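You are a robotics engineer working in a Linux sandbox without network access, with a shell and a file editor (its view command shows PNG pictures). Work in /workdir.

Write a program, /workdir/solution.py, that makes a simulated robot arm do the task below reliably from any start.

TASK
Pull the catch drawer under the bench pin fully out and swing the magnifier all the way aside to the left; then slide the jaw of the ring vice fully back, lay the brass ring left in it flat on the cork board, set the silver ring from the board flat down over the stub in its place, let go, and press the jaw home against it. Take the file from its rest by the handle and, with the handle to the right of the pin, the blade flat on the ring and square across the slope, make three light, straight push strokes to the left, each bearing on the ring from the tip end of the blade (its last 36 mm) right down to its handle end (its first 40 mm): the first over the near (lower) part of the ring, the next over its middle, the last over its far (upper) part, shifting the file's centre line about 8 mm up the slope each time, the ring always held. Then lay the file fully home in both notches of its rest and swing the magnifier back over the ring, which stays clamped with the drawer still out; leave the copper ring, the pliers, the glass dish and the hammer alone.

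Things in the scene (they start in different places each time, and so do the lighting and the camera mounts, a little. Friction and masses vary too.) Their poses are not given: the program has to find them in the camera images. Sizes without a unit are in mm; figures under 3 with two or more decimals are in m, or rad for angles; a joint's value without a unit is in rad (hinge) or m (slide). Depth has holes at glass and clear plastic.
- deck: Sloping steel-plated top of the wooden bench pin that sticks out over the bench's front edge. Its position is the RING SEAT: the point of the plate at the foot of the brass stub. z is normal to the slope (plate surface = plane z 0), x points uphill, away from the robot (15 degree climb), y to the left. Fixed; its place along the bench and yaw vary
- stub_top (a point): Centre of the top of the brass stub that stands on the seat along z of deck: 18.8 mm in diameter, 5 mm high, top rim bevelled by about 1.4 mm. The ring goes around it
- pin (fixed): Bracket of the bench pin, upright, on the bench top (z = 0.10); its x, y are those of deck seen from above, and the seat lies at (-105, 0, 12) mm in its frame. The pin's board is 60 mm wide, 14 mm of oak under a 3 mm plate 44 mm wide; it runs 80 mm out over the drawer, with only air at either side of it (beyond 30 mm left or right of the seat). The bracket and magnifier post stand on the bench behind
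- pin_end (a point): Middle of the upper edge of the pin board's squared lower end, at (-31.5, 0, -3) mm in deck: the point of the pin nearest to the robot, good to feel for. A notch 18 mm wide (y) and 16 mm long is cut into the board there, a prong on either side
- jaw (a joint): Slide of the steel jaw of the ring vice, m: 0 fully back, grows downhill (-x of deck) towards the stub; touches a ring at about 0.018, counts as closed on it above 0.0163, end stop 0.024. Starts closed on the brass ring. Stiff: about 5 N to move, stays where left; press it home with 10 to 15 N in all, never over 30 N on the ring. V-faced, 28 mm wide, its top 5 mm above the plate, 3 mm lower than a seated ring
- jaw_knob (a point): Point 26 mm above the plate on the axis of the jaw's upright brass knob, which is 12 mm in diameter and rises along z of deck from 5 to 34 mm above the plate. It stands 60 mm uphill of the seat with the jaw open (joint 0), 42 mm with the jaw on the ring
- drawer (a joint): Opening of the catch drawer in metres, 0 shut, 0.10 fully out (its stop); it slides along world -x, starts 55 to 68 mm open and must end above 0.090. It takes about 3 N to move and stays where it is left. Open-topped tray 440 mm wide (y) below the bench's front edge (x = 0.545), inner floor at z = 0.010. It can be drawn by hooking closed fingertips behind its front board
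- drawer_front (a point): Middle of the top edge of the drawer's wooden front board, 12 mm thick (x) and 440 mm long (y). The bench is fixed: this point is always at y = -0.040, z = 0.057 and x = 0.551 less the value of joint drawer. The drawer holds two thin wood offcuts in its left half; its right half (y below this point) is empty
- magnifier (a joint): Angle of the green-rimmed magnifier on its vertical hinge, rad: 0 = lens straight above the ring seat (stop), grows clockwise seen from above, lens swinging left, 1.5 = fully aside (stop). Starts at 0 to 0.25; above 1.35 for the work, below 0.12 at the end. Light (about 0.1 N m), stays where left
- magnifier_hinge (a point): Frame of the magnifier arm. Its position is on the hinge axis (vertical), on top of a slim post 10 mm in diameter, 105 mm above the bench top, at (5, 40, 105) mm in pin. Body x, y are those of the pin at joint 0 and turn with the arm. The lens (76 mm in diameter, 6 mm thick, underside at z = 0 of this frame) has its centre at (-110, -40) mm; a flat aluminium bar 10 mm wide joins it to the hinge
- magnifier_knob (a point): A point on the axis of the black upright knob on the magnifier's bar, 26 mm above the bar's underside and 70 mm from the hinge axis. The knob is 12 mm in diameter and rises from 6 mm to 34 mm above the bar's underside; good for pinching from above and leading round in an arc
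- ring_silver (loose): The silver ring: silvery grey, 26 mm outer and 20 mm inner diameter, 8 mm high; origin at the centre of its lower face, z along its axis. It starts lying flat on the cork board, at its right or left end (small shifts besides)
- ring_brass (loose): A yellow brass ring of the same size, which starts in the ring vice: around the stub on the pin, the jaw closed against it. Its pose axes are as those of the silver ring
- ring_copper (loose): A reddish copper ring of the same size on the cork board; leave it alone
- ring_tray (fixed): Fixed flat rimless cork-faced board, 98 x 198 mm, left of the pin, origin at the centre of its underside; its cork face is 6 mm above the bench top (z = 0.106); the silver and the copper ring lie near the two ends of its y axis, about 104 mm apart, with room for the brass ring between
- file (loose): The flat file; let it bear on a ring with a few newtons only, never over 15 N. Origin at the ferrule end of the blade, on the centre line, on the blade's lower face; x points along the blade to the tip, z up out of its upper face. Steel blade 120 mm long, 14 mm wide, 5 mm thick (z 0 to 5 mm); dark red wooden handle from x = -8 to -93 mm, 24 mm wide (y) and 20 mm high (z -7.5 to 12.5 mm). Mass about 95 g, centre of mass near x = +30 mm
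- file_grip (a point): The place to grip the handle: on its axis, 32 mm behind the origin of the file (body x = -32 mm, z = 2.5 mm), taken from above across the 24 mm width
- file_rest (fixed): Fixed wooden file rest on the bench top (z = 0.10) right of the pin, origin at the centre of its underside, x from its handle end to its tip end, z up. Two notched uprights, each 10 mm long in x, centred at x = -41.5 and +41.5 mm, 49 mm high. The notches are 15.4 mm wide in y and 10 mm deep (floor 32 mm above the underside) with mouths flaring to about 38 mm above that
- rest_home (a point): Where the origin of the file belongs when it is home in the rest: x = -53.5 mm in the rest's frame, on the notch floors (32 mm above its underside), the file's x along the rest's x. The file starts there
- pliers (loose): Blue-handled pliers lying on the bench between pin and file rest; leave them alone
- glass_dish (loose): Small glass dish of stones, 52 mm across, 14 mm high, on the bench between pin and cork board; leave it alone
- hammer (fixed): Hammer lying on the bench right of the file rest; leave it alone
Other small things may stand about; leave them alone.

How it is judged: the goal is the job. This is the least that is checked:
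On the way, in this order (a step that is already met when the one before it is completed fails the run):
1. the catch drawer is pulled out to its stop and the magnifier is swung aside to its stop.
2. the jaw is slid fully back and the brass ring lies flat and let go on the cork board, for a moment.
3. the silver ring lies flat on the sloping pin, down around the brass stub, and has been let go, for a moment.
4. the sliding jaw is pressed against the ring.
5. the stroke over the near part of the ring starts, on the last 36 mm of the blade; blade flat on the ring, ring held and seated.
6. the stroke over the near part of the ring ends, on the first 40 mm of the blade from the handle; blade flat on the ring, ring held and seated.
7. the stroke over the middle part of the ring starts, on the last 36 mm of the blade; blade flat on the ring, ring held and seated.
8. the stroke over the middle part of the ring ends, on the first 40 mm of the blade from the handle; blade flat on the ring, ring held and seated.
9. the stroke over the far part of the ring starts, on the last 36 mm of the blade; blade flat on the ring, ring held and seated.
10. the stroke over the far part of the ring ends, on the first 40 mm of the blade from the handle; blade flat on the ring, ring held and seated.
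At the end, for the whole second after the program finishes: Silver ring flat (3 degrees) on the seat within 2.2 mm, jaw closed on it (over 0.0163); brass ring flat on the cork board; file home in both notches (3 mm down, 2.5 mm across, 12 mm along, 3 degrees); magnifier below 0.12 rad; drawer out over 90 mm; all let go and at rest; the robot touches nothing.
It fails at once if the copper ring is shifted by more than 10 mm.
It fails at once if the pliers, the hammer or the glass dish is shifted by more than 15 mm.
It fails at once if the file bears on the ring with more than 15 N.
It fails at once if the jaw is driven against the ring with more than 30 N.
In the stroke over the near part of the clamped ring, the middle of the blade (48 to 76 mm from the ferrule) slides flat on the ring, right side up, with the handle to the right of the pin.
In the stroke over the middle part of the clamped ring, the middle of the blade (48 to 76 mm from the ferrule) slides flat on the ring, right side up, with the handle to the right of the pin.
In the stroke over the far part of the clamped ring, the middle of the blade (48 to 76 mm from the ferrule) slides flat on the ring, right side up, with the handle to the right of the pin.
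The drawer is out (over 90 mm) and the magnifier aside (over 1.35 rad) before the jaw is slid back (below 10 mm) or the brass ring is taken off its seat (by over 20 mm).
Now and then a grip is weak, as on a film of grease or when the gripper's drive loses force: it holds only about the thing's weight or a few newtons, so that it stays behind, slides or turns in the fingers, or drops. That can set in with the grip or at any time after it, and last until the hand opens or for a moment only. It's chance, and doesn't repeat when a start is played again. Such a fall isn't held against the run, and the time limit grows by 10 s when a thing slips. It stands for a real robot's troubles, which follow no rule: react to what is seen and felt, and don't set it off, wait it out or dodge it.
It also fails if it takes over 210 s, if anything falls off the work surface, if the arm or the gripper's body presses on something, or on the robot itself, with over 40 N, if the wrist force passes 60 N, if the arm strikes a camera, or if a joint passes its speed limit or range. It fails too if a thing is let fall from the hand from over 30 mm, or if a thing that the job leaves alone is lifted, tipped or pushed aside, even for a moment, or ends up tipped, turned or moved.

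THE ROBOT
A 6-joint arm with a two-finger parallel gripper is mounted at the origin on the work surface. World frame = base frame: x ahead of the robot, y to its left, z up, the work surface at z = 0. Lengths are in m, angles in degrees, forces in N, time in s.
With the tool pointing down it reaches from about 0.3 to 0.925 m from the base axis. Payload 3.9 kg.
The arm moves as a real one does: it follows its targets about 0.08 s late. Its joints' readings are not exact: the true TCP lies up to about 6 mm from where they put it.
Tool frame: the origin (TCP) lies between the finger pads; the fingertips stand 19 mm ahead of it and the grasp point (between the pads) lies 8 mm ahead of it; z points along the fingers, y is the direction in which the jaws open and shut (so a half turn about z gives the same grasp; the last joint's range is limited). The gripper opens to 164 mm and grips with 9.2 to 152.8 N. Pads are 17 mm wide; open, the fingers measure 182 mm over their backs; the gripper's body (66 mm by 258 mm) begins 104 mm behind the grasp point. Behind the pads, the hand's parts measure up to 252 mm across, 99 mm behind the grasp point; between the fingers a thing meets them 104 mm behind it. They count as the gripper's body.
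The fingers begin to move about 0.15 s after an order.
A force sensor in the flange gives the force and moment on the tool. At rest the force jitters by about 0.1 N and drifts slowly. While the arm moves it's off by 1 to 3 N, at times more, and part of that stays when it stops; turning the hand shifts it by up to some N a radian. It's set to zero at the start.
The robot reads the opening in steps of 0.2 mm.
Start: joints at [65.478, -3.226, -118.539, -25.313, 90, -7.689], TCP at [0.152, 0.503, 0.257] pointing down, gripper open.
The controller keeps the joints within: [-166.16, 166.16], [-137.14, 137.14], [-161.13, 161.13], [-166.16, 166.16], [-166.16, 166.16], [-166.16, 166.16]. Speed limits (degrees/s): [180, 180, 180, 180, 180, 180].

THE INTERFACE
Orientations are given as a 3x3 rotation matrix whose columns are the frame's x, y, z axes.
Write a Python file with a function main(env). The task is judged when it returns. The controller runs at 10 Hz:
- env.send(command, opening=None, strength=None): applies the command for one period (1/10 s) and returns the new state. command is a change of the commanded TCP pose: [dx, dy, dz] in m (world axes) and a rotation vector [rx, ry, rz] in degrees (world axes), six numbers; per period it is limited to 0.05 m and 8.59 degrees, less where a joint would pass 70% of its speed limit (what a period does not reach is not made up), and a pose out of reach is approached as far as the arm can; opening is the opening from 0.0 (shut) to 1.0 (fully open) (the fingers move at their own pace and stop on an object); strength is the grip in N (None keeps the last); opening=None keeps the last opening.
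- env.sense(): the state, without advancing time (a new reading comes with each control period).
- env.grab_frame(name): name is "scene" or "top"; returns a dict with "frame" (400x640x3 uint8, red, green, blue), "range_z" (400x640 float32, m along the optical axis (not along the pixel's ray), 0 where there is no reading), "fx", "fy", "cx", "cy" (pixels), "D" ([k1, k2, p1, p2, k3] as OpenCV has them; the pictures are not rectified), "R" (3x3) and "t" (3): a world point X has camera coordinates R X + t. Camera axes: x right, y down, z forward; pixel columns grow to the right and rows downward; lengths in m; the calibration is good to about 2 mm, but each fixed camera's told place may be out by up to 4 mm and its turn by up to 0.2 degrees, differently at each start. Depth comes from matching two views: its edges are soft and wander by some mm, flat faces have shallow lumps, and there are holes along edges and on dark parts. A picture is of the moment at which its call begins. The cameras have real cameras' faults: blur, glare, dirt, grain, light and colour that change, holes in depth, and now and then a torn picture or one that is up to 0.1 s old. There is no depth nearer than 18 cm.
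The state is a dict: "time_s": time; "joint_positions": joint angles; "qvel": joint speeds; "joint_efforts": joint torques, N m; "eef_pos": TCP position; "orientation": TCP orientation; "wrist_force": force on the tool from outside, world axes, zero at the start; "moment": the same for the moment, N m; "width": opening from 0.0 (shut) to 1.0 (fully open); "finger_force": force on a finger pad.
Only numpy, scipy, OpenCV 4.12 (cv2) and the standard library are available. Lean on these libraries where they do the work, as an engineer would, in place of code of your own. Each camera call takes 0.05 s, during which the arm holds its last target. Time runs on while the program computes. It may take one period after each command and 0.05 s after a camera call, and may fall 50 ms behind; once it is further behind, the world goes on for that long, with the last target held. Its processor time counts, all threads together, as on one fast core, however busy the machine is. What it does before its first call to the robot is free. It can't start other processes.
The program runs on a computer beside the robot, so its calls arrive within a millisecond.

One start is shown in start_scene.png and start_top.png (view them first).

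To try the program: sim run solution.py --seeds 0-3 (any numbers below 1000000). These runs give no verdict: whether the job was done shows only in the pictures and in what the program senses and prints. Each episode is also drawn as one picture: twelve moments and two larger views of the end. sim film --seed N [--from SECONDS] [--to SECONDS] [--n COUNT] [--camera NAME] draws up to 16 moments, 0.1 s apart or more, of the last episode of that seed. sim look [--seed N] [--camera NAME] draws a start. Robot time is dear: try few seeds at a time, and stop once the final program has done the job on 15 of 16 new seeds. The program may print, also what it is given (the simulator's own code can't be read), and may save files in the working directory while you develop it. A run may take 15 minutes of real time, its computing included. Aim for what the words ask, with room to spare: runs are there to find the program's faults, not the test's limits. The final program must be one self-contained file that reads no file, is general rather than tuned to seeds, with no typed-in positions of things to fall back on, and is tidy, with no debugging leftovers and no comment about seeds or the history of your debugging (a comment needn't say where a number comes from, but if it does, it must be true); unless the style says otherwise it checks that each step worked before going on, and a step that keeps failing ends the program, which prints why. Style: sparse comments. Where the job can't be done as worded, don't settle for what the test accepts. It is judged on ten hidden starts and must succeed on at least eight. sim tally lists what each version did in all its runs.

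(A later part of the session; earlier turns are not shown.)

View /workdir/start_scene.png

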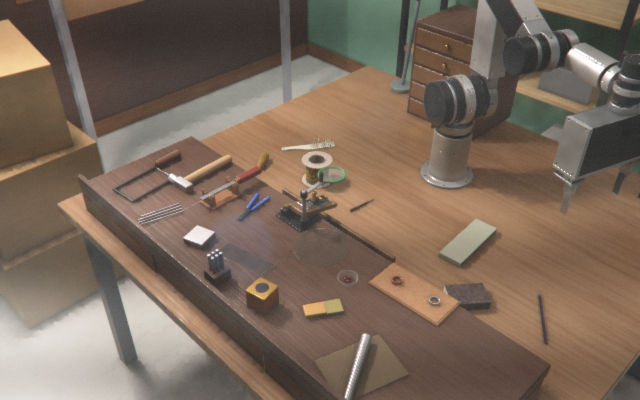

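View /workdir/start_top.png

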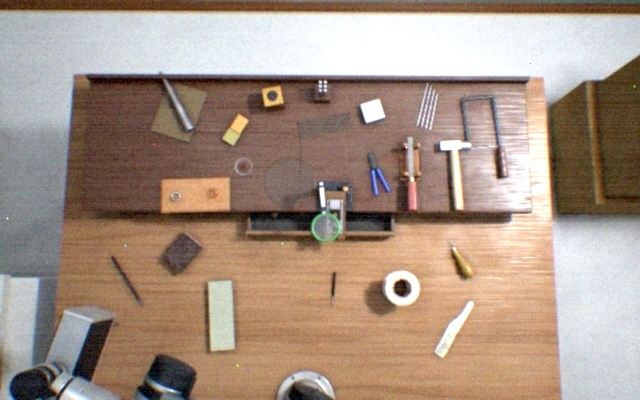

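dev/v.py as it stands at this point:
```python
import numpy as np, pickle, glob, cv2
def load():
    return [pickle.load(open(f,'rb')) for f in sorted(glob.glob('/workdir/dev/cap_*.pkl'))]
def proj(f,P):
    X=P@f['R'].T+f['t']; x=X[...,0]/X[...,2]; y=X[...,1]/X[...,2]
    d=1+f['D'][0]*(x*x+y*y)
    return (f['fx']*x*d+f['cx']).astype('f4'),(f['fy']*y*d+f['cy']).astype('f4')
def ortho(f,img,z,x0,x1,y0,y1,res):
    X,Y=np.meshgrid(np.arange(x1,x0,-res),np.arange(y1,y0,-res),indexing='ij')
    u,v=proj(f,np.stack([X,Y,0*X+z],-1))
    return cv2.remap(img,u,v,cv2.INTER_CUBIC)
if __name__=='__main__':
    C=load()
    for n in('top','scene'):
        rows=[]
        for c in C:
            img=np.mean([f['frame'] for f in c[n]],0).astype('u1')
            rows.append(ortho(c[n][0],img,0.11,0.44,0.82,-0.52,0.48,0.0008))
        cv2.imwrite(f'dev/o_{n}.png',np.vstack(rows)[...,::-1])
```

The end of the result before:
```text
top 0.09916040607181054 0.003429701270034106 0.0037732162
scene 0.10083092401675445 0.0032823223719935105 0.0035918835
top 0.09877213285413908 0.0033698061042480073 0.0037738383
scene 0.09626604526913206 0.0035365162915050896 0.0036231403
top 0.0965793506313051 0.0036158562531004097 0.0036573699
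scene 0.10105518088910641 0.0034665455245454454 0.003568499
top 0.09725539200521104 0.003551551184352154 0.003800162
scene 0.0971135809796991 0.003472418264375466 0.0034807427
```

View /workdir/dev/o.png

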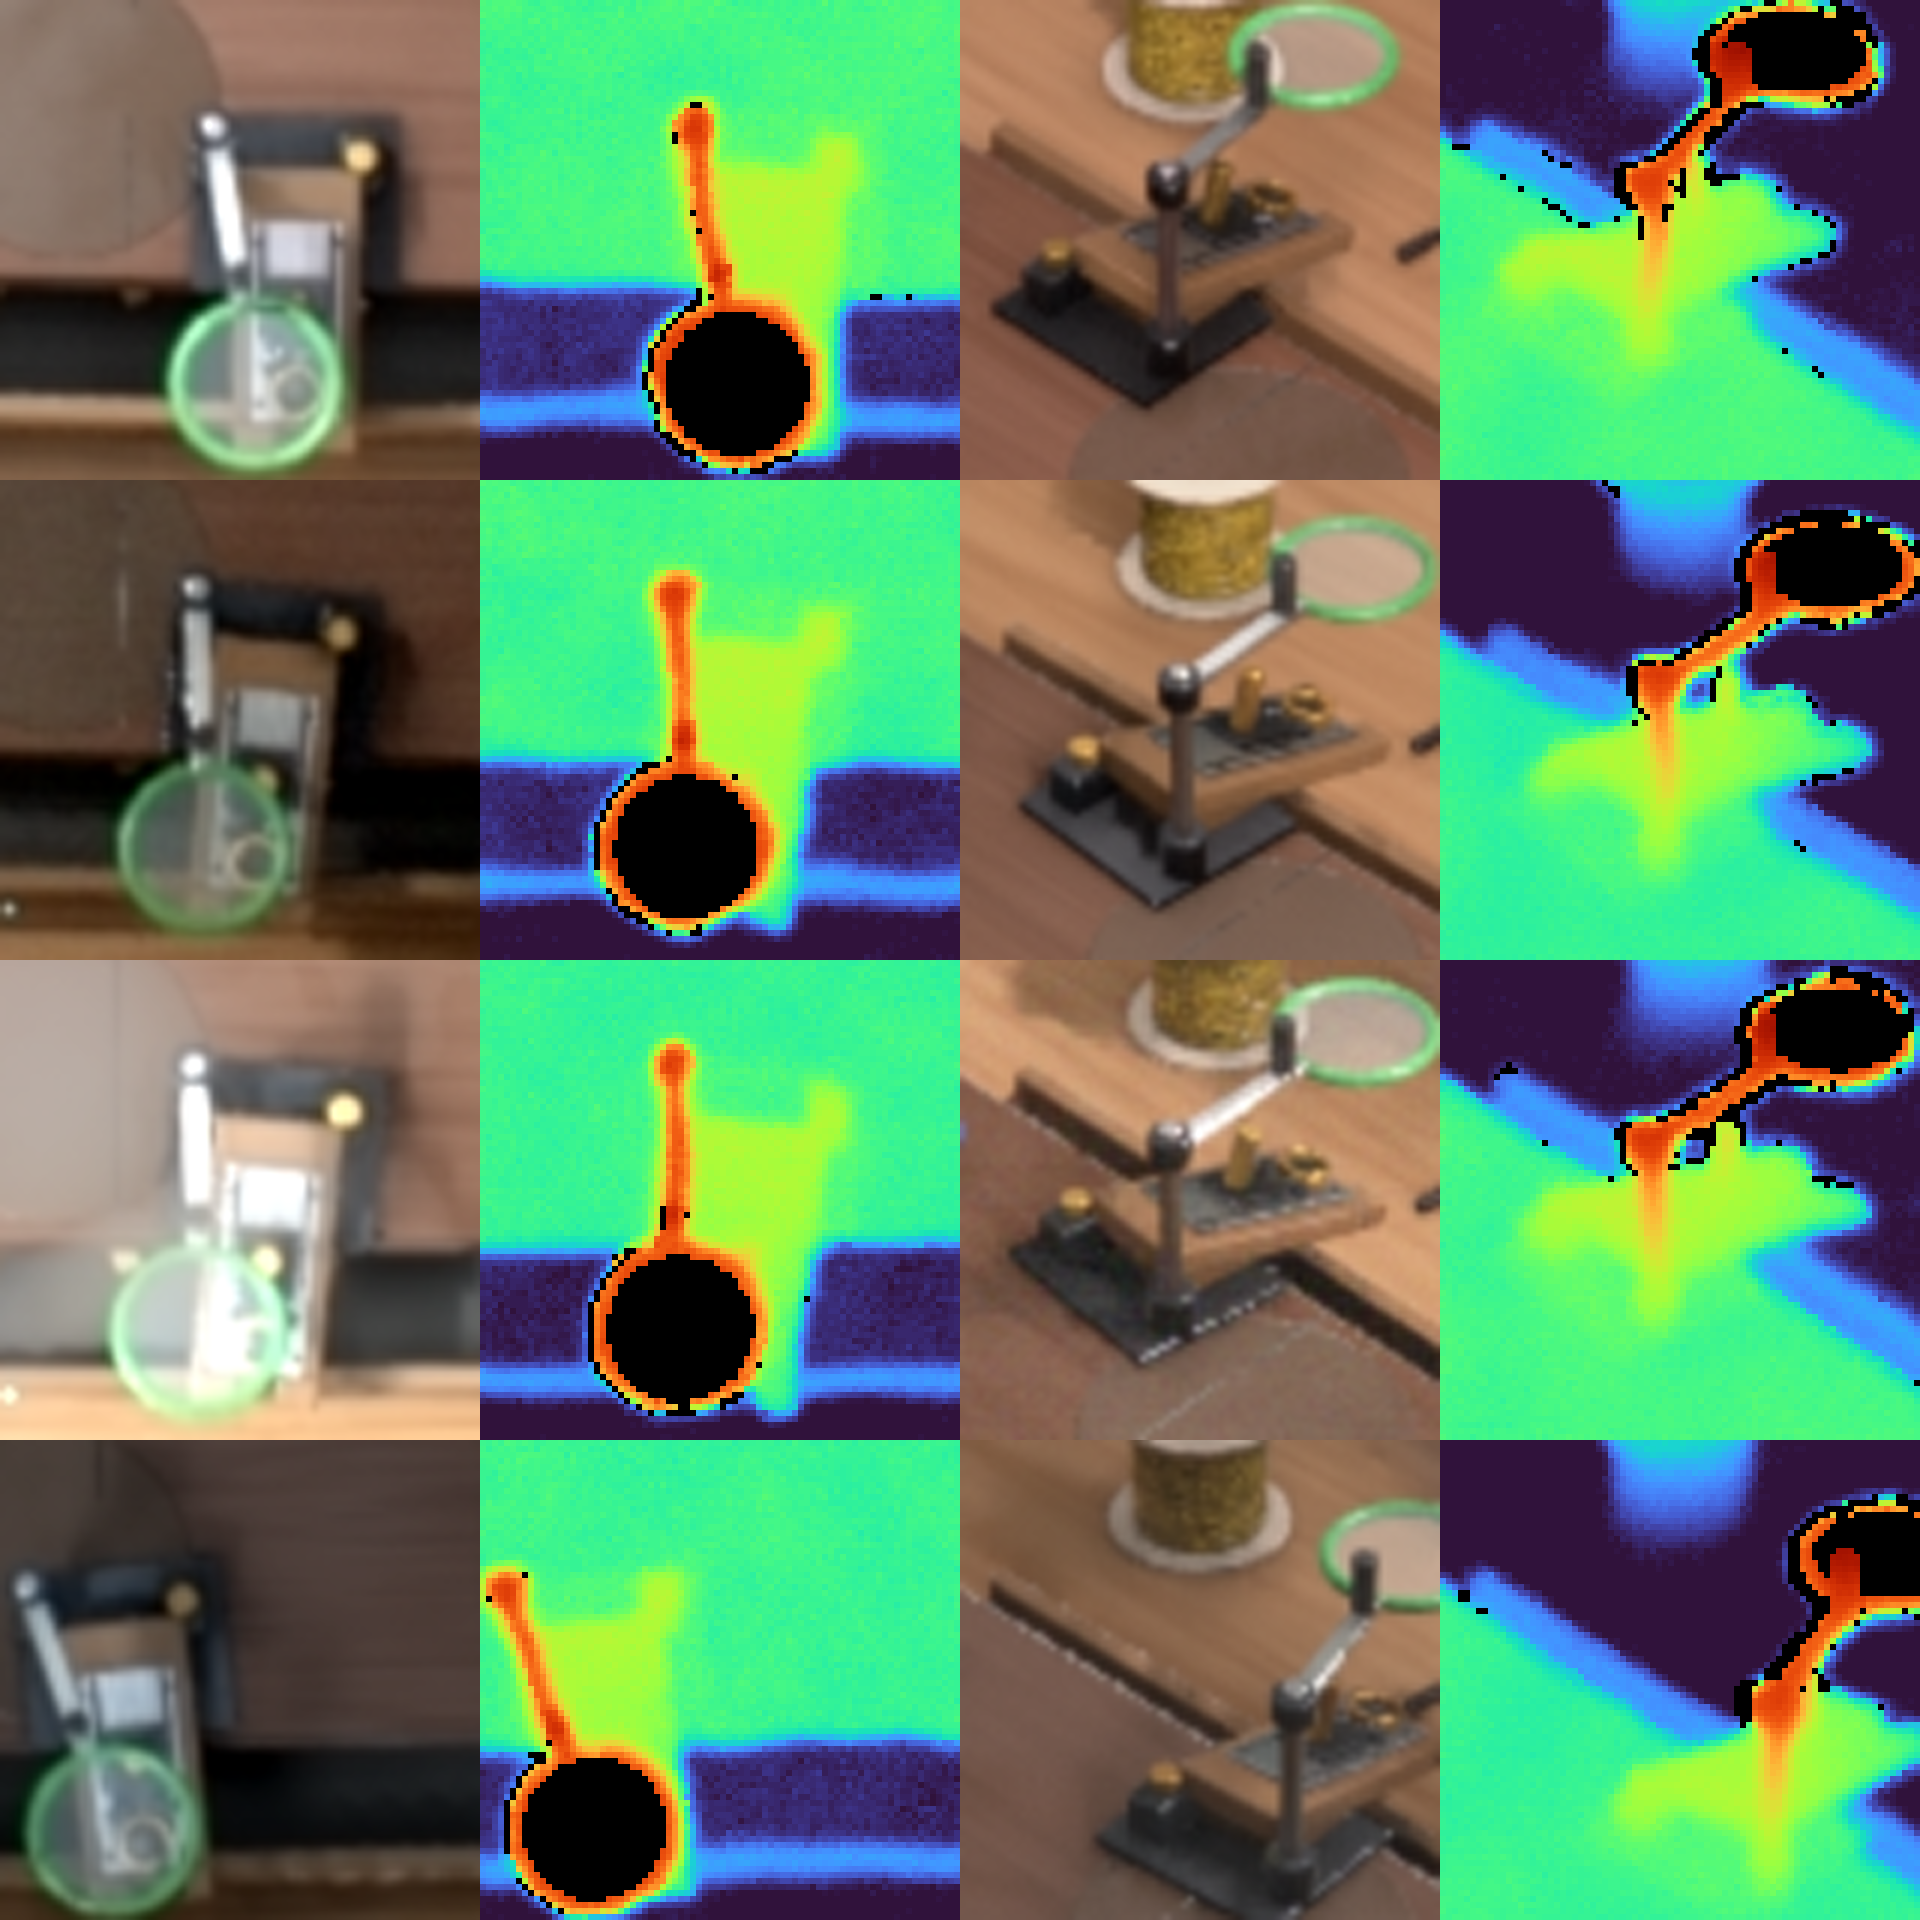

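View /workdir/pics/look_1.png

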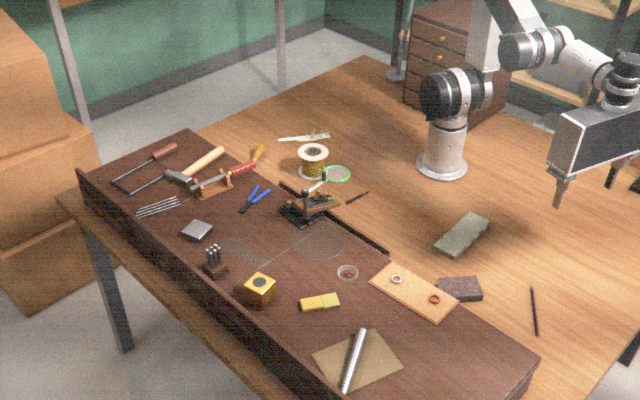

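```bash
cd /workdir/dev; cat > e1.py <<'E'
import numpy as np, cv2, pickle, time
from scipy.spatial.transform import Rotation as Rot
from scipy import ndimage as ni
def down(yaw):
    return Rot.from_euler('z',yaw,degrees=True).as_matrix()@np.diag([1.,-1,-1])
class View:
    def __init__(s,env,name='top',n=5):
        fr=[env.grab_frame(name) for _ in range(n)]
        s.f=f=fr[0]
        s.rgb=np.median([g['frame'] for g in fr],0).astype('f4')
        Z=np.array([g['range_z'] for g in fr]); c=(Z>0).sum(0)
        z=np.where(c>n//2,Z.sum(0)/np.maximum(c,1),np.nan)
        v,u=np.mgrid[:400,:640]
        s.P=(np.dstack([(u-f['cx'])/f['fx']*z,(v-f['cy'])/f['fy']*z,z])-f['t'])@f['R']
        s.h=np.nan_to_num(s.P[...,2]).astype('f4')
    def at(s,img,P):
        f=s.f;X=P@f['R'].T+f['t']
        return cv2.remap(img,(f['fx']*X[...,0]/X[...,2]+f['cx']).astype('f4'),(f['fy']*X[...,1]/X[...,2]+f['cy']).astype('f4'),cv2.INTER_LINEAR)
def magn(V):
    X,Y=np.meshgrid(np.arange(.42,.66,.001),np.arange(-.2,.25,.001),indexing='ij')
    c=V.at(V.rgb,np.dstack([X,Y,0*X+.21]))
    g=np.clip((c[...,1]-np.maximum(c[...,0],c[...,2]))/(c.sum(-1)+30),0,1)
    r=np.hypot(*np.mgrid[-50:51,-50:51]);k=np.exp(-(r-39)**2/8).astype('f4')
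    sc=cv2.filter2D(g,-1,k/k.sum());i=np.unravel_index(sc.argmax(),sc.shape)
    L=np.array([X[i],Y[i]])
    a=np.radians(np.arange(-90,50,.5));A,R=np.meshgrid(a,np.arange(.055,.12,.002),indexing='ij')
    h=V.at(V.h,np.dstack([L[0]+R*np.cos(A),L[1]+R*np.sin(A),0*A+.21]))
    w=np.clip(h-.17,0,.04).mean(1);w=np.clip(w-w.max()/2,0,1);a=(w@a)/w.sum()
    return L,L+.117*np.array([np.cos(a),np.sin(a)]),np.degrees(a),sc.max()
class Arm:
    def __init__(s,env):
        s.env=env;s.s=env.sense();s.p=s.s['eef_pos'].copy();s.R=s.s['orientation'].copy();s.log=[];s.tag=''
    def step(s,p=None,R=None,w=None,f=None):
        p=s.p if p is None else np.array(p,float);R=s.R if R is None else R
        s.s=s.env.send(np.r_[p-s.p,Rot.from_matrix(R@s.R.T).as_rotvec(degrees=True)],None if w is None else w/.164,f)
        s.p,s.R=p,R;s.log.append(dict(s.s,p=p,R=R,tag=s.tag))
    def wait(s,n):
        for _ in range(n):s.step()
    def move(s,p,R=None,v=.3,w=None):
        p=np.array(p,float);p0,R0=s.p,s.R;R=R0 if R is None else R
        rv=Rot.from_matrix(R@R0.T).as_rotvec();d=np.linalg.norm(p-p0)
        n=int(np.ceil(10*max(d/v*1.5,np.degrees(np.linalg.norm(rv))/80*1.5,np.sqrt(6*d/1.5),.1)))
        for i in range(1,n+1):
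            t=i/n;t=t*t*(3-2*t)
            s.step(p0+t*(p-p0),Rot.from_rotvec(rv*t).as_matrix()@R0,w)
    def guard(s,d,dist,v,F):
        d=np.array(d,float);f0=s.s['wrist_force']
        for i in range(int(dist/v*10)):
            s.step(s.p+d*v/10)
            if -(s.s['wrist_force']-f0)@d>F:return True
def main(env):
    A=Arm(env);pics={}
    def pic(k,n=5):pics[k]={c:[env.grab_frame(c) for _ in range(n)] for c in('top','scene')}
    try:
        V=View(env);L,H,a,sc=magn(V);print(L,H,a,sc)
        A.tag='show';A.move([.62,.42,.45],down(30),w=.04);A.wait(5);pic('g1',3);pics['g1s']=A.s
        A.move([.62,.42,.45],down(120),w=0);A.wait(8);pic('g2',3);pics['g2s']=A.s
        A.tag='todrawer';A.move([.45,-.18,.35],down(90));A.move([.522,-.18,.14]);A.wait(5)
        A.tag='down';print(A.guard([0,0,-1],.08,.04,6));A.wait(5)
        A.tag='pull';print(A.guard([-1,0,0],.09,.02,10));A.wait(8)
        A.move(A.p+[.01,0,0]);A.move(A.p+[0,0,.22])
        A.tag='mag';r=.045
        def P(a,z):return np.r_[H-r*np.array([np.cos(np.radians(a)),np.sin(np.radians(a))]),z]
        A.move(P(a,.28),down(a),w=.034);A.wait(3);A.guard([0,0,-1],.062,.04,5);A.wait(4);f0=A.s['wrist_force']
        A.tag='swing'
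        for i in range(60):
            a-=2;A.step(P(a,A.p[2]),down(a))
            if np.linalg.norm(A.s['wrist_force']-f0)>7:break
        print(a);A.wait(6);a+=6;A.move(P(a,A.p[2]),down(a));A.move(P(a,.29))
        A.tag='park';A.move([.63,.22,.29],down(0),w=0);A.wait(3);pic('second')
        A.tag='tobench';A.move([.64,.12,.29]);A.move([.7,.12,.29]);A.move([.7,.10,.135]);A.wait(5)
        A.tag='stiff';A.guard([0,0,-1],.03,.005,4);A.wait(6)
        for i in range(3):A.step(A.p-[0,0,.0002]);A.wait(4)
        A.move(A.p+[0,0,.02]);A.wait(5)
    finally:
        pickle.dump((A.log,pics),open('dev/e1.pkl','wb'))
if __name__=='__main__':
    import v
    for c in v.load():
        class E:
            i=0
            def grab_frame(s,n):s.i+=1;return c[n][s.i]
        print(magn(View(E())))
E
python3 e1.py; cd ..; sim run dev/e1.py --seeds 1
```

```text
(array([ 0.491, -0.042]), array([ 0.60637643, -0.02257634]), np.float64(9.556154694318483), np.float32(0.10229935))
(array([ 0.498, -0.019]), array([ 0.61492529, -0.01481944]), np.float64(2.0476857880962105), np.float32(0.093104444))
(array([ 0.499, -0.018]), array([ 0.61599847, -0.0174024 ]), np.float64(0.2926504894645839), np.float32(0.03825177))
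(array([0.488, 0.023]), array([0.59913897, 0.05956677]), np.float64(18.212156151664754), np.float32(0.09262314))
seed 1: ran (40.65 s)
  peaks (forces smoothed over 0.04 s; joint_speed as a share of its limit): {'wrist_N': 22.61, 'joint_speed': 0.58}
  printed:
    [0.488 0.023] [0.59903907 0.05986903] 18.368052455424195 0.09249938
    None
    True
    -73.63194754457581
seed 1 drawn, picture: /workdir/pics/film_5_1.png
1 run
```

View /workdir/pics/film_5_1.png

```bash
cd /workdir/dev; cat > pl.py <<'E'
import pickle,numpy as np,sys
np.set_printoptions(precision=2,suppress=True,linewidth=200,floatmode='fixed')
def show(log,tags=None,every=1,t0=0,t1=999):
    for i,s in enumerate(log):
        if (tags is None or s['tag'] in tags) and i%every==0 and t0<=s['time_s']<=t1:
            print('%.1f'%s['time_s'],s['tag'],s['eef_pos']*1e3,(s['p']-s['eef_pos'])*1e3,'F',s['wrist_force'],'M',s['moment']*10,'w%.1f f%.1f'%(s['width']*164,s['finger_force']))
E
python3 -c "
from pl import *
import cv2
from v import *
log,p=pickle.load(open('e1.pkl','rb'))
show(log,['show','todrawer','down','park','tobench'],5)
show(log,['pull','swing','stiff'],2)
r=[]
for k in('g1','g2'):
    f=p[k]['scene'][0];u,v=proj(f,p[k+'s']['eef_pos']);u=int(u);v=int(v)
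    im=np.mean([g['frame'] for g in p[k]['scene']],0).astype('u1');im=np.pad(im,((200,200),(200,200),(0,0)))
    r.append(cv2.resize(im[v+80:v+230,u+120:u+280],None,fx=5,fy=5,interpolation=cv2.INTER_CUBIC))
f=p['second']['top'];im=np.mean([g['frame'] for g in f],0).astype('u1')
cv2.imwrite('o.png',np.vstack([np.hstack(r),ortho(f[0],im,.115,.42,.72,-.4,.4,.0005)[:,:1600]])[...,::-1])
"
```

View /workdir/dev/o.png

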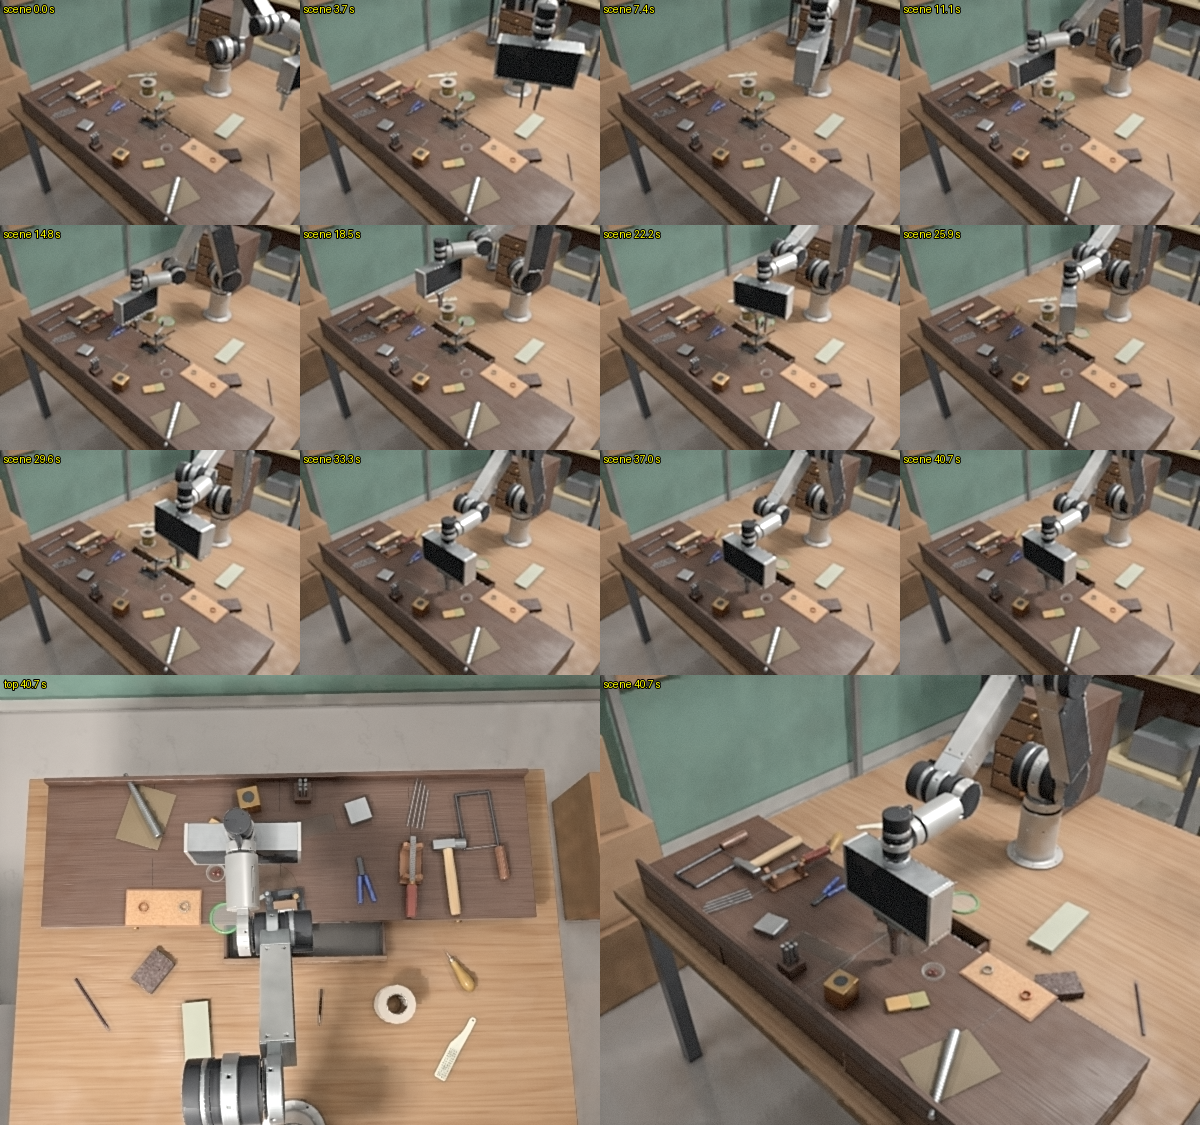

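```text
0.3 show [152.55 502.47 257.78] [ 1.47 -0.45  0.39] F [-0.11  0.58  0.14] M [0.15 0.35 0.01] w163.9 f0.0
0.8 show [203.35 493.62 279.27] [11.91 -2.38  4.12] F [-1.25 -0.25 -0.20] M [0.19 0.39 0.01] w103.5 f0.0
1.4 show [315.00 473.92 325.56] [17.42 -3.30  6.05] F [-1.67 -0.17  0.05] M [0.14 0.30 0.14] w40.6 f0.0
1.9 show [448.07 450.29 380.47] [17.49 -3.10  5.95] F [-1.50  0.21  1.97] M [0.12 0.02 0.10] w40.0 f0.0
2.4 show [562.72 429.78 427.68] [12.01 -1.81  3.69] F [-2.32 -0.14  0.09] M [-0.09 -0.19  0.06] w40.0 f0.0
2.9 show [618.88 419.68 450.45] [ 1.12  0.32 -0.45] F [-2.88 -0.79  0.38] M [-0.24 -0.40  0.03] w40.0 f0.0
3.4 show [620.27 419.75 450.26] [-0.27  0.25 -0.26] F [-4.23 -0.85  0.18] M [0.00 0.20 0.12] w40.0 f0.0
4.2 show [620.06 420.11 450.18] [-0.06 -0.11 -0.18] F [-2.17 -0.64  0.33] M [0.02 0.09 0.15] w1.1 f0.0
4.7 show [620.08 420.11 450.16] [-0.08 -0.11 -0.16] F [1.20 0.13 0.19] M [0.08 0.00 0.01] w0.5 f0.0
5.2 show [620.07 420.14 450.16] [-0.07 -0.14 -0.16] F [2.15 3.51 0.68] M [ 0.31 -0.05 -0.38] w0.5 f0.0
5.7 show [620.05 420.13 450.17] [-0.05 -0.13 -0.17] F [1.75 3.69 0.13] M [ 0.22 -0.05 -0.39] w0.5 f0.0
6.2 show [620.00 420.23 450.16] [ 0.00 -0.23 -0.16] F [1.63 3.72 0.48] M [ 0.30 -0.07 -0.35] w0.5 f0.0
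7.0 todrawer [611.54 390.16 445.05] [-2.70 -9.53 -1.62] F [1.23 5.06 0.72] M [ 0.87 -0.27 -0.50] w0.5 f0.0
7.5 todrawer [585.32 297.07 429.87] [ -4.75 -16.23  -3.07] F [2.74 4.20 1.43] M [ 0.55 -0.31 -0.38] w0.5 f0.0
8.0 todrawer [548.62 167.29 408.39] [ -5.66 -19.20  -3.71] F [3.72 3.16 1.17] M [ 0.29 -0.25 -0.40] w0.5 f0.0
8.4 todrawer [509.23  28.35 385.23] [ -5.44 -18.50  -3.59] F [ 2.92  2.75 -0.40] M [ 0.11 -0.19 -0.19] w0.5 f0.0
8.9 todrawer [474.95 -92.33 365.05] [ -4.10 -14.10  -2.79] F [ 0.86  2.21 -0.69] M [-0.06 -0.04 -0.09] w0.5 f0.0
9.4 todrawer [ 453.51 -167.45  352.79] [-1.60 -5.81 -1.66] F [1.29 1.60 0.02] M [-0.18 -0.03 -0.22] w0.5 f0.0
9.9 todrawer [ 457.53 -180.53  329.41] [  3.72   0.53 -12.22] F [1.26 1.13 0.57] M [ 0.05  0.03 -0.23] w0.5 f0.0
10.4 todrawer [ 497.56 -180.48  211.33] [  5.78   0.48 -16.89] F [1.49 1.71 1.65] M [ 0.29 -0.20 -0.13] w0.5 f0.0
10.9 todrawer [ 521.61 -180.11  139.89] [0.39 0.11 0.11] F [ 1.44  1.72 -0.72] M [ 0.06 -0.31 -0.09] w0.5 f0.0
11.4 down [ 522.54 -180.03  139.42] [-0.54  0.03 -3.42] F [1.77 0.83 1.02] M [ 0.08 -0.45 -0.15] w0.5 f0.0
11.9 down [ 522.09 -179.86  118.85] [-0.09 -0.14 -2.85] F [1.60 1.08 0.53] M [ 0.18 -0.15 -0.21] w0.5 f0.0
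12.4 down [ 522.09 -179.87   98.85] [-0.09 -0.13 -2.85] F [1.23 1.51 0.92] M [ 0.24 -0.12 -0.03] w0.5 f0.0
12.9 down [ 522.08 -179.87   78.83] [-0.08 -0.13 -2.83] F [1.44 1.67 0.89] M [ 0.16 -0.10 -0.11] w0.5 f0.0
13.4 down [ 521.84 -179.73   59.99] [ 0.16 -0.27  0.01] F [ 1.35  1.46 -0.09] M [ 0.49  0.01 -0.18] w0.5 f0.0
28.9 park [594.36 131.39 290.35] [ 3.42  9.20 -0.35] F [-8.41  3.62  0.12] M [-0.05  0.47 -0.97] w0.5 f0.0
29.4 park [620.51 195.92 290.25] [ 2.99  8.06 -0.25] F [-6.45  1.06  0.35] M [ 0.20  0.12 -0.48] w0.5 f0.0
29.9 park [630.04 219.78 290.23] [-0.04  0.22 -0.23] F [-5.61  0.18 -0.50] M [ 0.03  0.21 -0.24] w0.5 f0.0
30.9 tobench [634.84 174.19 290.09] [  1.23 -14.83  -0.09] F [-5.30  0.11 -0.49] M [ 0.22  0.15 -0.14] w0.5 f0.0
31.4 tobench [651.05 120.14 290.63] [10.07 -0.14 -0.63] F [-7.98 -0.07  0.28] M [ 0.16  1.63 -0.30] w0.5 f0.0
31.9 tobench [701.04 118.74 279.55] [ -1.04  -1.87 -13.77] F [-5.76  1.28  2.80] M [ 0.28 -0.30 -0.16] w0.5 f0.0
32.5 tobench [700.03 102.63 154.18] [ -0.03  -1.77 -12.52] F [-6.73  0.70 -1.56] M [-0.20  0.45 -0.33] w0.5 f0.0
33.0 tobench [700.33 100.14 135.55] [-0.33 -0.14 -0.55] F [-6.44  0.31  0.88] M [ 0.02  0.15 -0.29] w0.5 f0.0
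13.9 pull [ 521.46 -179.56   59.85] [-1.46 -0.44  0.15] F [1.84 2.10 0.30] M [ 0.55 -0.72 -0.14] w0.5 f0.0
14.2 pull [ 517.50 -179.36   59.87] [-1.50 -0.64  0.13] F [2.00 1.55 0.24] M [ 0.22 -0.18 -0.17] w0.5 f0.0
14.3 pull [ 513.44 -179.68   60.09] [-1.44 -0.32 -0.09] F [1.33 1.23 0.21] M [ 0.18 -0.17 -0.14] w0.5 f0.0
14.6 pull [ 509.40 -179.84   60.15] [-1.40 -0.16 -0.15] F [ 1.39  1.92 -0.38] M [ 0.14 -0.09 -0.16] w0.5 f0.0
14.8 pull [ 505.59 -179.90   60.29] [-1.59 -0.10 -0.29] F [ 5.22  1.62 -1.80] M [ 1.14 -8.32 -0.08] w0.5 f1.4
14.9 pull [ 501.59 -179.91   60.29] [-1.59 -0.09 -0.29] F [ 3.76  1.26 -1.25] M [-0.46 -7.19  0.04] w0.5 f1.3
15.2 pull [ 497.52 -179.93   60.28] [-1.52 -0.07 -0.28] F [ 3.76 -0.01 -0.79] M [-1.30 -7.18  0.00] w0.5 f1.3
15.3 pull [ 493.49 -179.96   60.27] [-1.49 -0.04 -0.27] F [ 4.67  0.20 -0.68] M [-2.43 -7.20 -0.02] w0.5 f1.3
15.6 pull [ 489.46 -179.95   60.24] [-1.46 -0.05 -0.24] F [ 3.96  0.24 -0.75] M [-3.15 -7.07  0.11] w0.5 f1.3
15.8 pull [ 485.45 -180.00   60.25] [-1.45  0.00 -0.25] F [ 3.56  0.60 -0.65] M [-3.93 -7.06  0.18] w0.5 f1.3
15.9 pull [ 481.42 -179.99   60.22] [-1.42 -0.01 -0.22] F [ 3.85 -0.71 -0.13] M [-4.94 -7.07  0.24] w0.5 f1.3
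16.1 pull [ 477.41 -179.99   60.22] [-1.41 -0.01 -0.22] F [ 4.27 -0.95 -0.10] M [-5.25 -7.05  0.17] w0.5 f1.3
16.4 pull [ 473.39 -179.95   60.19] [-1.39 -0.05 -0.19] F [ 3.97 -0.96  0.15] M [-5.15 -7.03  0.19] w0.5 f1.3
16.6 pull [ 469.39 -179.96   60.20] [-1.39 -0.04 -0.20] F [ 3.78 -0.31  0.38] M [-5.43 -7.02  0.24] w0.5 f1.3
16.8 pull [ 467.77 -179.56   60.93] [-1.77 -0.44 -0.93] F [17.65 -2.20 -8.84] M [ -9.48 -45.39   0.57] w0.4 f8.1
16.9 pull [ 467.77 -179.55   60.96] [-1.77 -0.45 -0.96] F [ 18.13  -2.84 -10.00] M [-10.22 -46.53   0.56] w0.4 f8.3
17.1 pull [ 467.77 -179.54   60.95] [-1.77 -0.46 -0.95] F [ 18.55  -2.62 -10.04] M [-10.18 -46.43   0.61] w0.4 f8.3
17.4 pull [ 467.77 -179.54   60.96] [-1.77 -0.46 -0.96] F [ 18.36  -2.54 -10.22] M [-10.20 -46.52   0.58] w0.4 f8.3
17.6 pull [ 467.89 -179.57   60.90] [ 0.71 -0.43 -0.90] F [ 8.99 -0.29 -3.41] M [ -4.90 -21.90   0.40] w0.5 f4.0
17.8 pull [ 473.26 -179.86   60.05] [ 2.74 -0.14 -0.05] F [1.53 2.08 0.38] M [ 0.15 -0.53 -0.06] w0.5 f0.0
17.9 pull [ 474.91 -179.50   68.67] [ 1.09 -0.50 10.50] F [ 1.06  1.73 -2.65] M [ 0.07  0.07 -0.14] w0.5 f0.0
18.1 pull [ 475.39 -179.70  107.24] [ 0.61 -0.30 18.88] F [ 1.74  1.92 -1.26] M [ 0.13 -0.38 -0.08] w0.5 f0.0
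18.4 pull [ 475.88 -179.92  163.50] [ 0.12 -0.08 21.46] F [ 2.14  2.09 -0.28] M [ 0.01 -0.51 -0.08] w0.5 f0.0
18.6 pull [ 476.05 -180.02  221.35] [-0.05  0.02 18.48] F [1.04 1.16 1.11] M [-0.04 -0.39 -0.15] w0.5 f0.0
18.8 pull [ 476.06 -180.02  264.86] [-0.06  0.02 10.02] F [1.62 1.31 1.98] M [ 0.04 -0.30 -0.22] w0.5 f0.0
22.6 swing [556.30  46.04 219.96] [-0.43  1.14  0.04] F [-4.50 -0.79  0.15] M [-0.38  0.09 -0.00] w34.0 f0.0
22.8 swing [555.54  48.72 219.64] [-0.45  1.51  0.36] F [-4.06 -0.67 -0.01] M [-0.04  0.13 -0.11] w34.0 f0.0
22.9 swing [554.97  51.54 219.69] [-0.46  1.78  0.31] F [-3.00 -1.12 -0.02] M [-4.38 -4.57  0.32] w34.0 f1.1
23.1 swing [554.68  54.46 219.78] [-0.51  1.99  0.22] F [-3.83 -1.84 -0.68] M [-4.04 -4.40  0.20] w34.0 f1.0
23.4 swing [554.39  57.59 219.81] [-0.35  1.99  0.19] F [-4.69 -1.87  0.31] M [-4.12 -4.20  0.11] w34.0 f0.9
23.6 swing [554.05  60.68 219.82] [0.08 2.04 0.18] F [-4.50 -1.22  0.03] M [-4.57 -3.93  0.15] w34.0 f0.9
23.8 swing [553.91  63.78 219.69] [0.53 2.06 0.31] F [-5.08 -1.56  0.07] M [-4.80 -3.50  0.05] w34.0 f0.9
23.9 swing [554.38  66.86 219.68] [0.59 2.08 0.32] F [-5.07 -0.22 -0.23] M [-4.96 -3.17  0.04] w34.0 f0.9
24.1 swing [555.10  69.91 219.70] [0.60 2.08 0.30] F [-6.27 -0.54  0.65] M [-5.13 -2.88 -0.07] w34.0 f0.9
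24.4 swing [556.05  72.90 219.74] [0.60 2.08 0.26] F [-6.32 -1.81 -0.09] M [-5.34 -2.33 -0.20] w34.0 f0.9
24.6 swing [557.21  75.82 219.79] [0.60 2.08 0.21] F [-5.93 -0.73 -0.79] M [-5.39 -2.07 -0.16] w34.0 f0.9
24.8 swing [558.50  78.67 219.80] [0.67 2.07 0.20] F [-6.13  0.36 -1.01] M [-5.51 -1.62 -0.18] w34.0 f0.9
24.9 swing [559.99  81.41 219.80] [0.73 2.06 0.20] F [-6.70  0.64 -0.82] M [-5.55 -1.11 -0.20] w34.0 f0.9
25.1 swing [561.66  84.05 219.79] [0.80 2.03 0.21] F [-7.04  0.54  0.45] M [-5.77 -0.83 -0.36] w34.0 f0.9
25.4 swing [563.49  86.58 219.76] [0.89 1.99 0.24] F [-7.81  0.77 -0.36] M [-5.64 -0.29 -0.38] w34.0 f0.9
25.6 swing [565.49  88.97 219.73] [0.97 1.95 0.27] F [-7.61  0.48 -1.04] M [-5.64  0.10 -0.52] w34.0 f0.9
25.8 swing [567.67  91.22 219.70] [1.04 1.89 0.30] F [-7.70  1.44 -0.19] M [-5.69  0.41 -0.54] w34.0 f0.9
25.9 swing [570.01  93.30 219.68] [1.09 1.85 0.32] F [-7.47  2.17  0.73] M [-5.63  0.82 -0.48] w34.0 f0.9
26.1 swing [572.48  95.23 219.67] [1.16 1.79 0.33] F [-9.08  2.20 -0.12] M [-5.74  1.03 -0.81] w34.0 f0.9
26.4 swing [575.07  96.99 219.65] [1.22 1.71 0.35] F [-8.31  2.31 -0.03] M [-5.52  1.56 -0.78] w34.0 f0.9
26.6 swing [577.77  98.55 219.63] [1.28 1.64 0.37] F [-8.95  2.29 -0.01] M [-5.50  1.78 -0.80] w34.0 f0.9
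26.8 swing [580.59  99.92 219.62] [1.32 1.56 0.38] F [-9.63  2.83  0.16] M [-5.31  2.32 -0.99] w34.0 f0.9
26.9 swing [583.49 101.07 219.60] [1.37 1.50 0.40] F [-9.20  4.28  0.10] M [-4.95  2.71 -0.98] w34.0 f0.9
27.1 swing [585.75 101.70 219.44] [0.61 1.35 0.56] F [-12.97   1.30   2.96] M [-10.29  14.78  -0.60] w34.0 f3.2
27.4 swing [585.79 101.67 219.49] [0.57 1.37 0.51] F [-13.57   1.00   2.92] M [-11.64  16.14  -0.48] w34.0 f3.6
27.6 swing [585.78 101.68 219.48] [0.58 1.37 0.52] F [-13.54   1.09   2.52] M [-11.72  16.15  -0.46] w34.0 f3.6
27.8 swing [585.54 101.81 219.60] [-1.40  0.46  0.40] F [-8.89  5.88  0.11] M [-1.22  2.38 -1.32] w34.0 f0.5
27.9 swing [582.02 101.87 221.13] [-0.11 -0.38  4.05] F [-8.24  5.72 -1.22] M [ 0.33  0.52 -1.15] w34.0 f0.0
28.1 swing [581.48 101.83 242.43] [ 0.44 -0.35 12.57] F [-7.43  6.57 -1.01] M [ 0.31  0.27 -1.28] w34.0 f0.0
28.4 swing [582.00 101.88 275.50] [-0.09 -0.40  9.31] F [-6.72  5.28  0.60] M [ 0.23  0.13 -1.13] w34.0 f0.0
33.2 stiff [700.20 100.18 134.94] [-0.20 -0.18 -0.94] F [-6.30  0.20  1.10] M [-0.05  0.12 -0.27] w0.5 f0.0
33.5 stiff [700.10 100.17 133.63] [-0.10 -0.17 -0.63] F [-5.90  0.22  0.26] M [ 0.03  0.23 -0.29] w0.5 f0.0
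33.6 stiff [700.09 100.09 132.54] [-0.09 -0.09 -0.54] F [-6.51  0.24  0.34] M [-0.02  0.31 -0.29] w0.5 f0.0
33.9 stiff [700.08 100.10 131.51] [-0.08 -0.10 -0.51] F [-5.85  0.33 -0.02] M [ 0.04  0.31 -0.21] w0.5 f0.0
34.0 stiff [700.07 100.11 130.51] [-0.07 -0.11 -0.51] F [-5.80 -0.17  0.03] M [ 0.01  0.25 -0.33] w0.5 f0.0
34.2 stiff [700.06 100.11 129.50] [-0.06 -0.11 -0.50] F [-5.91  0.08  0.49] M [-0.00  0.14 -0.24] w0.5 f0.0
34.5 stiff [700.07 100.11 128.50] [-0.07 -0.11 -0.50] F [-6.14  0.13  0.60] M [-0.02  0.20 -0.32] w0.5 f0.0
34.6 stiff [700.07 100.12 127.50] [-0.07 -0.12 -0.50] F [-5.96  0.08  1.18] M [-0.06  0.05 -0.27] w0.5 f0.0
34.9 stiff [700.07 100.09 126.51] [-0.07 -0.09 -0.51] F [-5.66  0.16  0.23] M [ 0.05  0.20 -0.29] w0.5 f0.0
35.0 stiff [700.06 100.10 125.49] [-0.06 -0.10 -0.49] F [-5.97  0.03  0.42] M [-0.01  0.07 -0.31] w0.5 f0.0
35.2 stiff [700.07 100.09 124.50] [-0.07 -0.09 -0.50] F [-6.14  0.36  0.70] M [-0.02  0.15 -0.26] w0.5 f0.0
35.5 stiff [700.06 100.10 123.49] [-0.06 -0.10 -0.49] F [-6.54  0.28  0.62] M [-0.02  0.18 -0.31] w0.5 f0.0
35.6 stiff [700.06 100.11 122.50] [-0.06 -0.11 -0.50] F [-6.41  0.00  0.23] M [-0.01  0.21 -0.30] w0.5 f0.0
35.9 stiff [700.08 100.10 121.50] [-0.08 -0.10 -0.50] F [-6.14  0.88  0.42] M [-0.02  0.15 -0.19] w0.5 f0.0
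36.0 stiff [700.07 100.09 120.50] [-0.07 -0.09 -0.50] F [-6.27  0.31  0.85] M [-0.04  0.18 -0.31] w0.5 f0.0
36.2 stiff [700.07 100.09 119.49] [-0.07 -0.09 -0.49] F [-6.58  0.53  0.39] M [ 0.04  0.21 -0.25] w0.5 f0.0
36.5 stiff [700.18 100.11 118.89] [-0.18 -0.11 -0.89] F [-12.45  -0.08   8.96] M [-0.77 17.00 -0.11] w0.5 f4.1
36.6 stiff [700.29 100.11 118.89] [-0.29 -0.11 -0.89] F [-14.67  -0.07  10.94] M [-1.00 24.28 -0.08] w0.5 f5.5
36.9 stiff [700.28 100.12 118.87] [-0.28 -0.12 -0.87] F [-14.53  -0.14  11.19] M [-1.06 24.27 -0.09] w0.5 f5.5
37.0 stiff [700.29 100.11 118.88] [-0.29 -0.11 -0.88] F [-14.67  -0.28  11.17] M [-1.00 24.27 -0.10] w0.5 f5.5
37.2 stiff [700.33 100.12 118.87] [-0.33 -0.12 -1.07] F [-15.84  -0.18  12.49] M [-1.15 27.37 -0.13] w0.5 f6.2
37.5 stiff [700.33 100.11 118.86] [-0.33 -0.11 -1.06] F [-16.04  -0.40  12.38] M [-1.24 27.57 -0.18] w0.5 f6.2
37.6 stiff [700.39 100.13 118.86] [-0.39 -0.13 -1.26] F [-16.03  -0.37  12.67] M [-1.19 28.40 -0.12] w0.5 f6.5
37.9 stiff [700.39 100.12 118.83] [-0.39 -0.12 -1.23] F [-17.42  -0.37  14.41] M [-1.40 31.93 -0.12] w0.5 f7.3
38.0 stiff [700.40 100.12 118.87] [-0.40 -0.12 -1.27] F [-17.05  -0.24  14.60] M [-1.42 31.93 -0.07] w0.5 f7.3
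38.2 stiff [700.41 100.13 118.85] [-0.41 -0.13 -1.45] F [-19.95  -0.62  17.56] M [-1.90 39.43 -0.09] w0.5 f8.8
38.5 stiff [700.41 100.11 118.84] [-0.41 -0.11 -1.44] F [-20.11  -0.63  17.61] M [-1.90 39.55 -0.12] w0.5 f8.8
38.6 stiff [699.88 100.10 119.02] [ 0.12 -0.10  3.57] F [-4.87  0.94 -0.69] M [ 0.18 -0.13 -0.21] w0.5 f0.0
38.9 stiff [699.83 100.08 133.01] [ 0.17 -0.08  4.39] F [-4.83 -0.59  0.66] M [ 0.05 -0.13 -0.34] w0.5 f0.0
39.0 stiff [700.00 100.10 137.44] [ 0.00 -0.10 -0.04] F [-5.81  0.22 -0.31] M [ 0.05  0.29 -0.24] w0.5 f0.0
39.2 stiff [699.99 100.11 137.43] [ 0.01 -0.11 -0.03] F [-5.50  0.42 -0.09] M [ 0.07  0.22 -0.20] w0.5 f0.0
```

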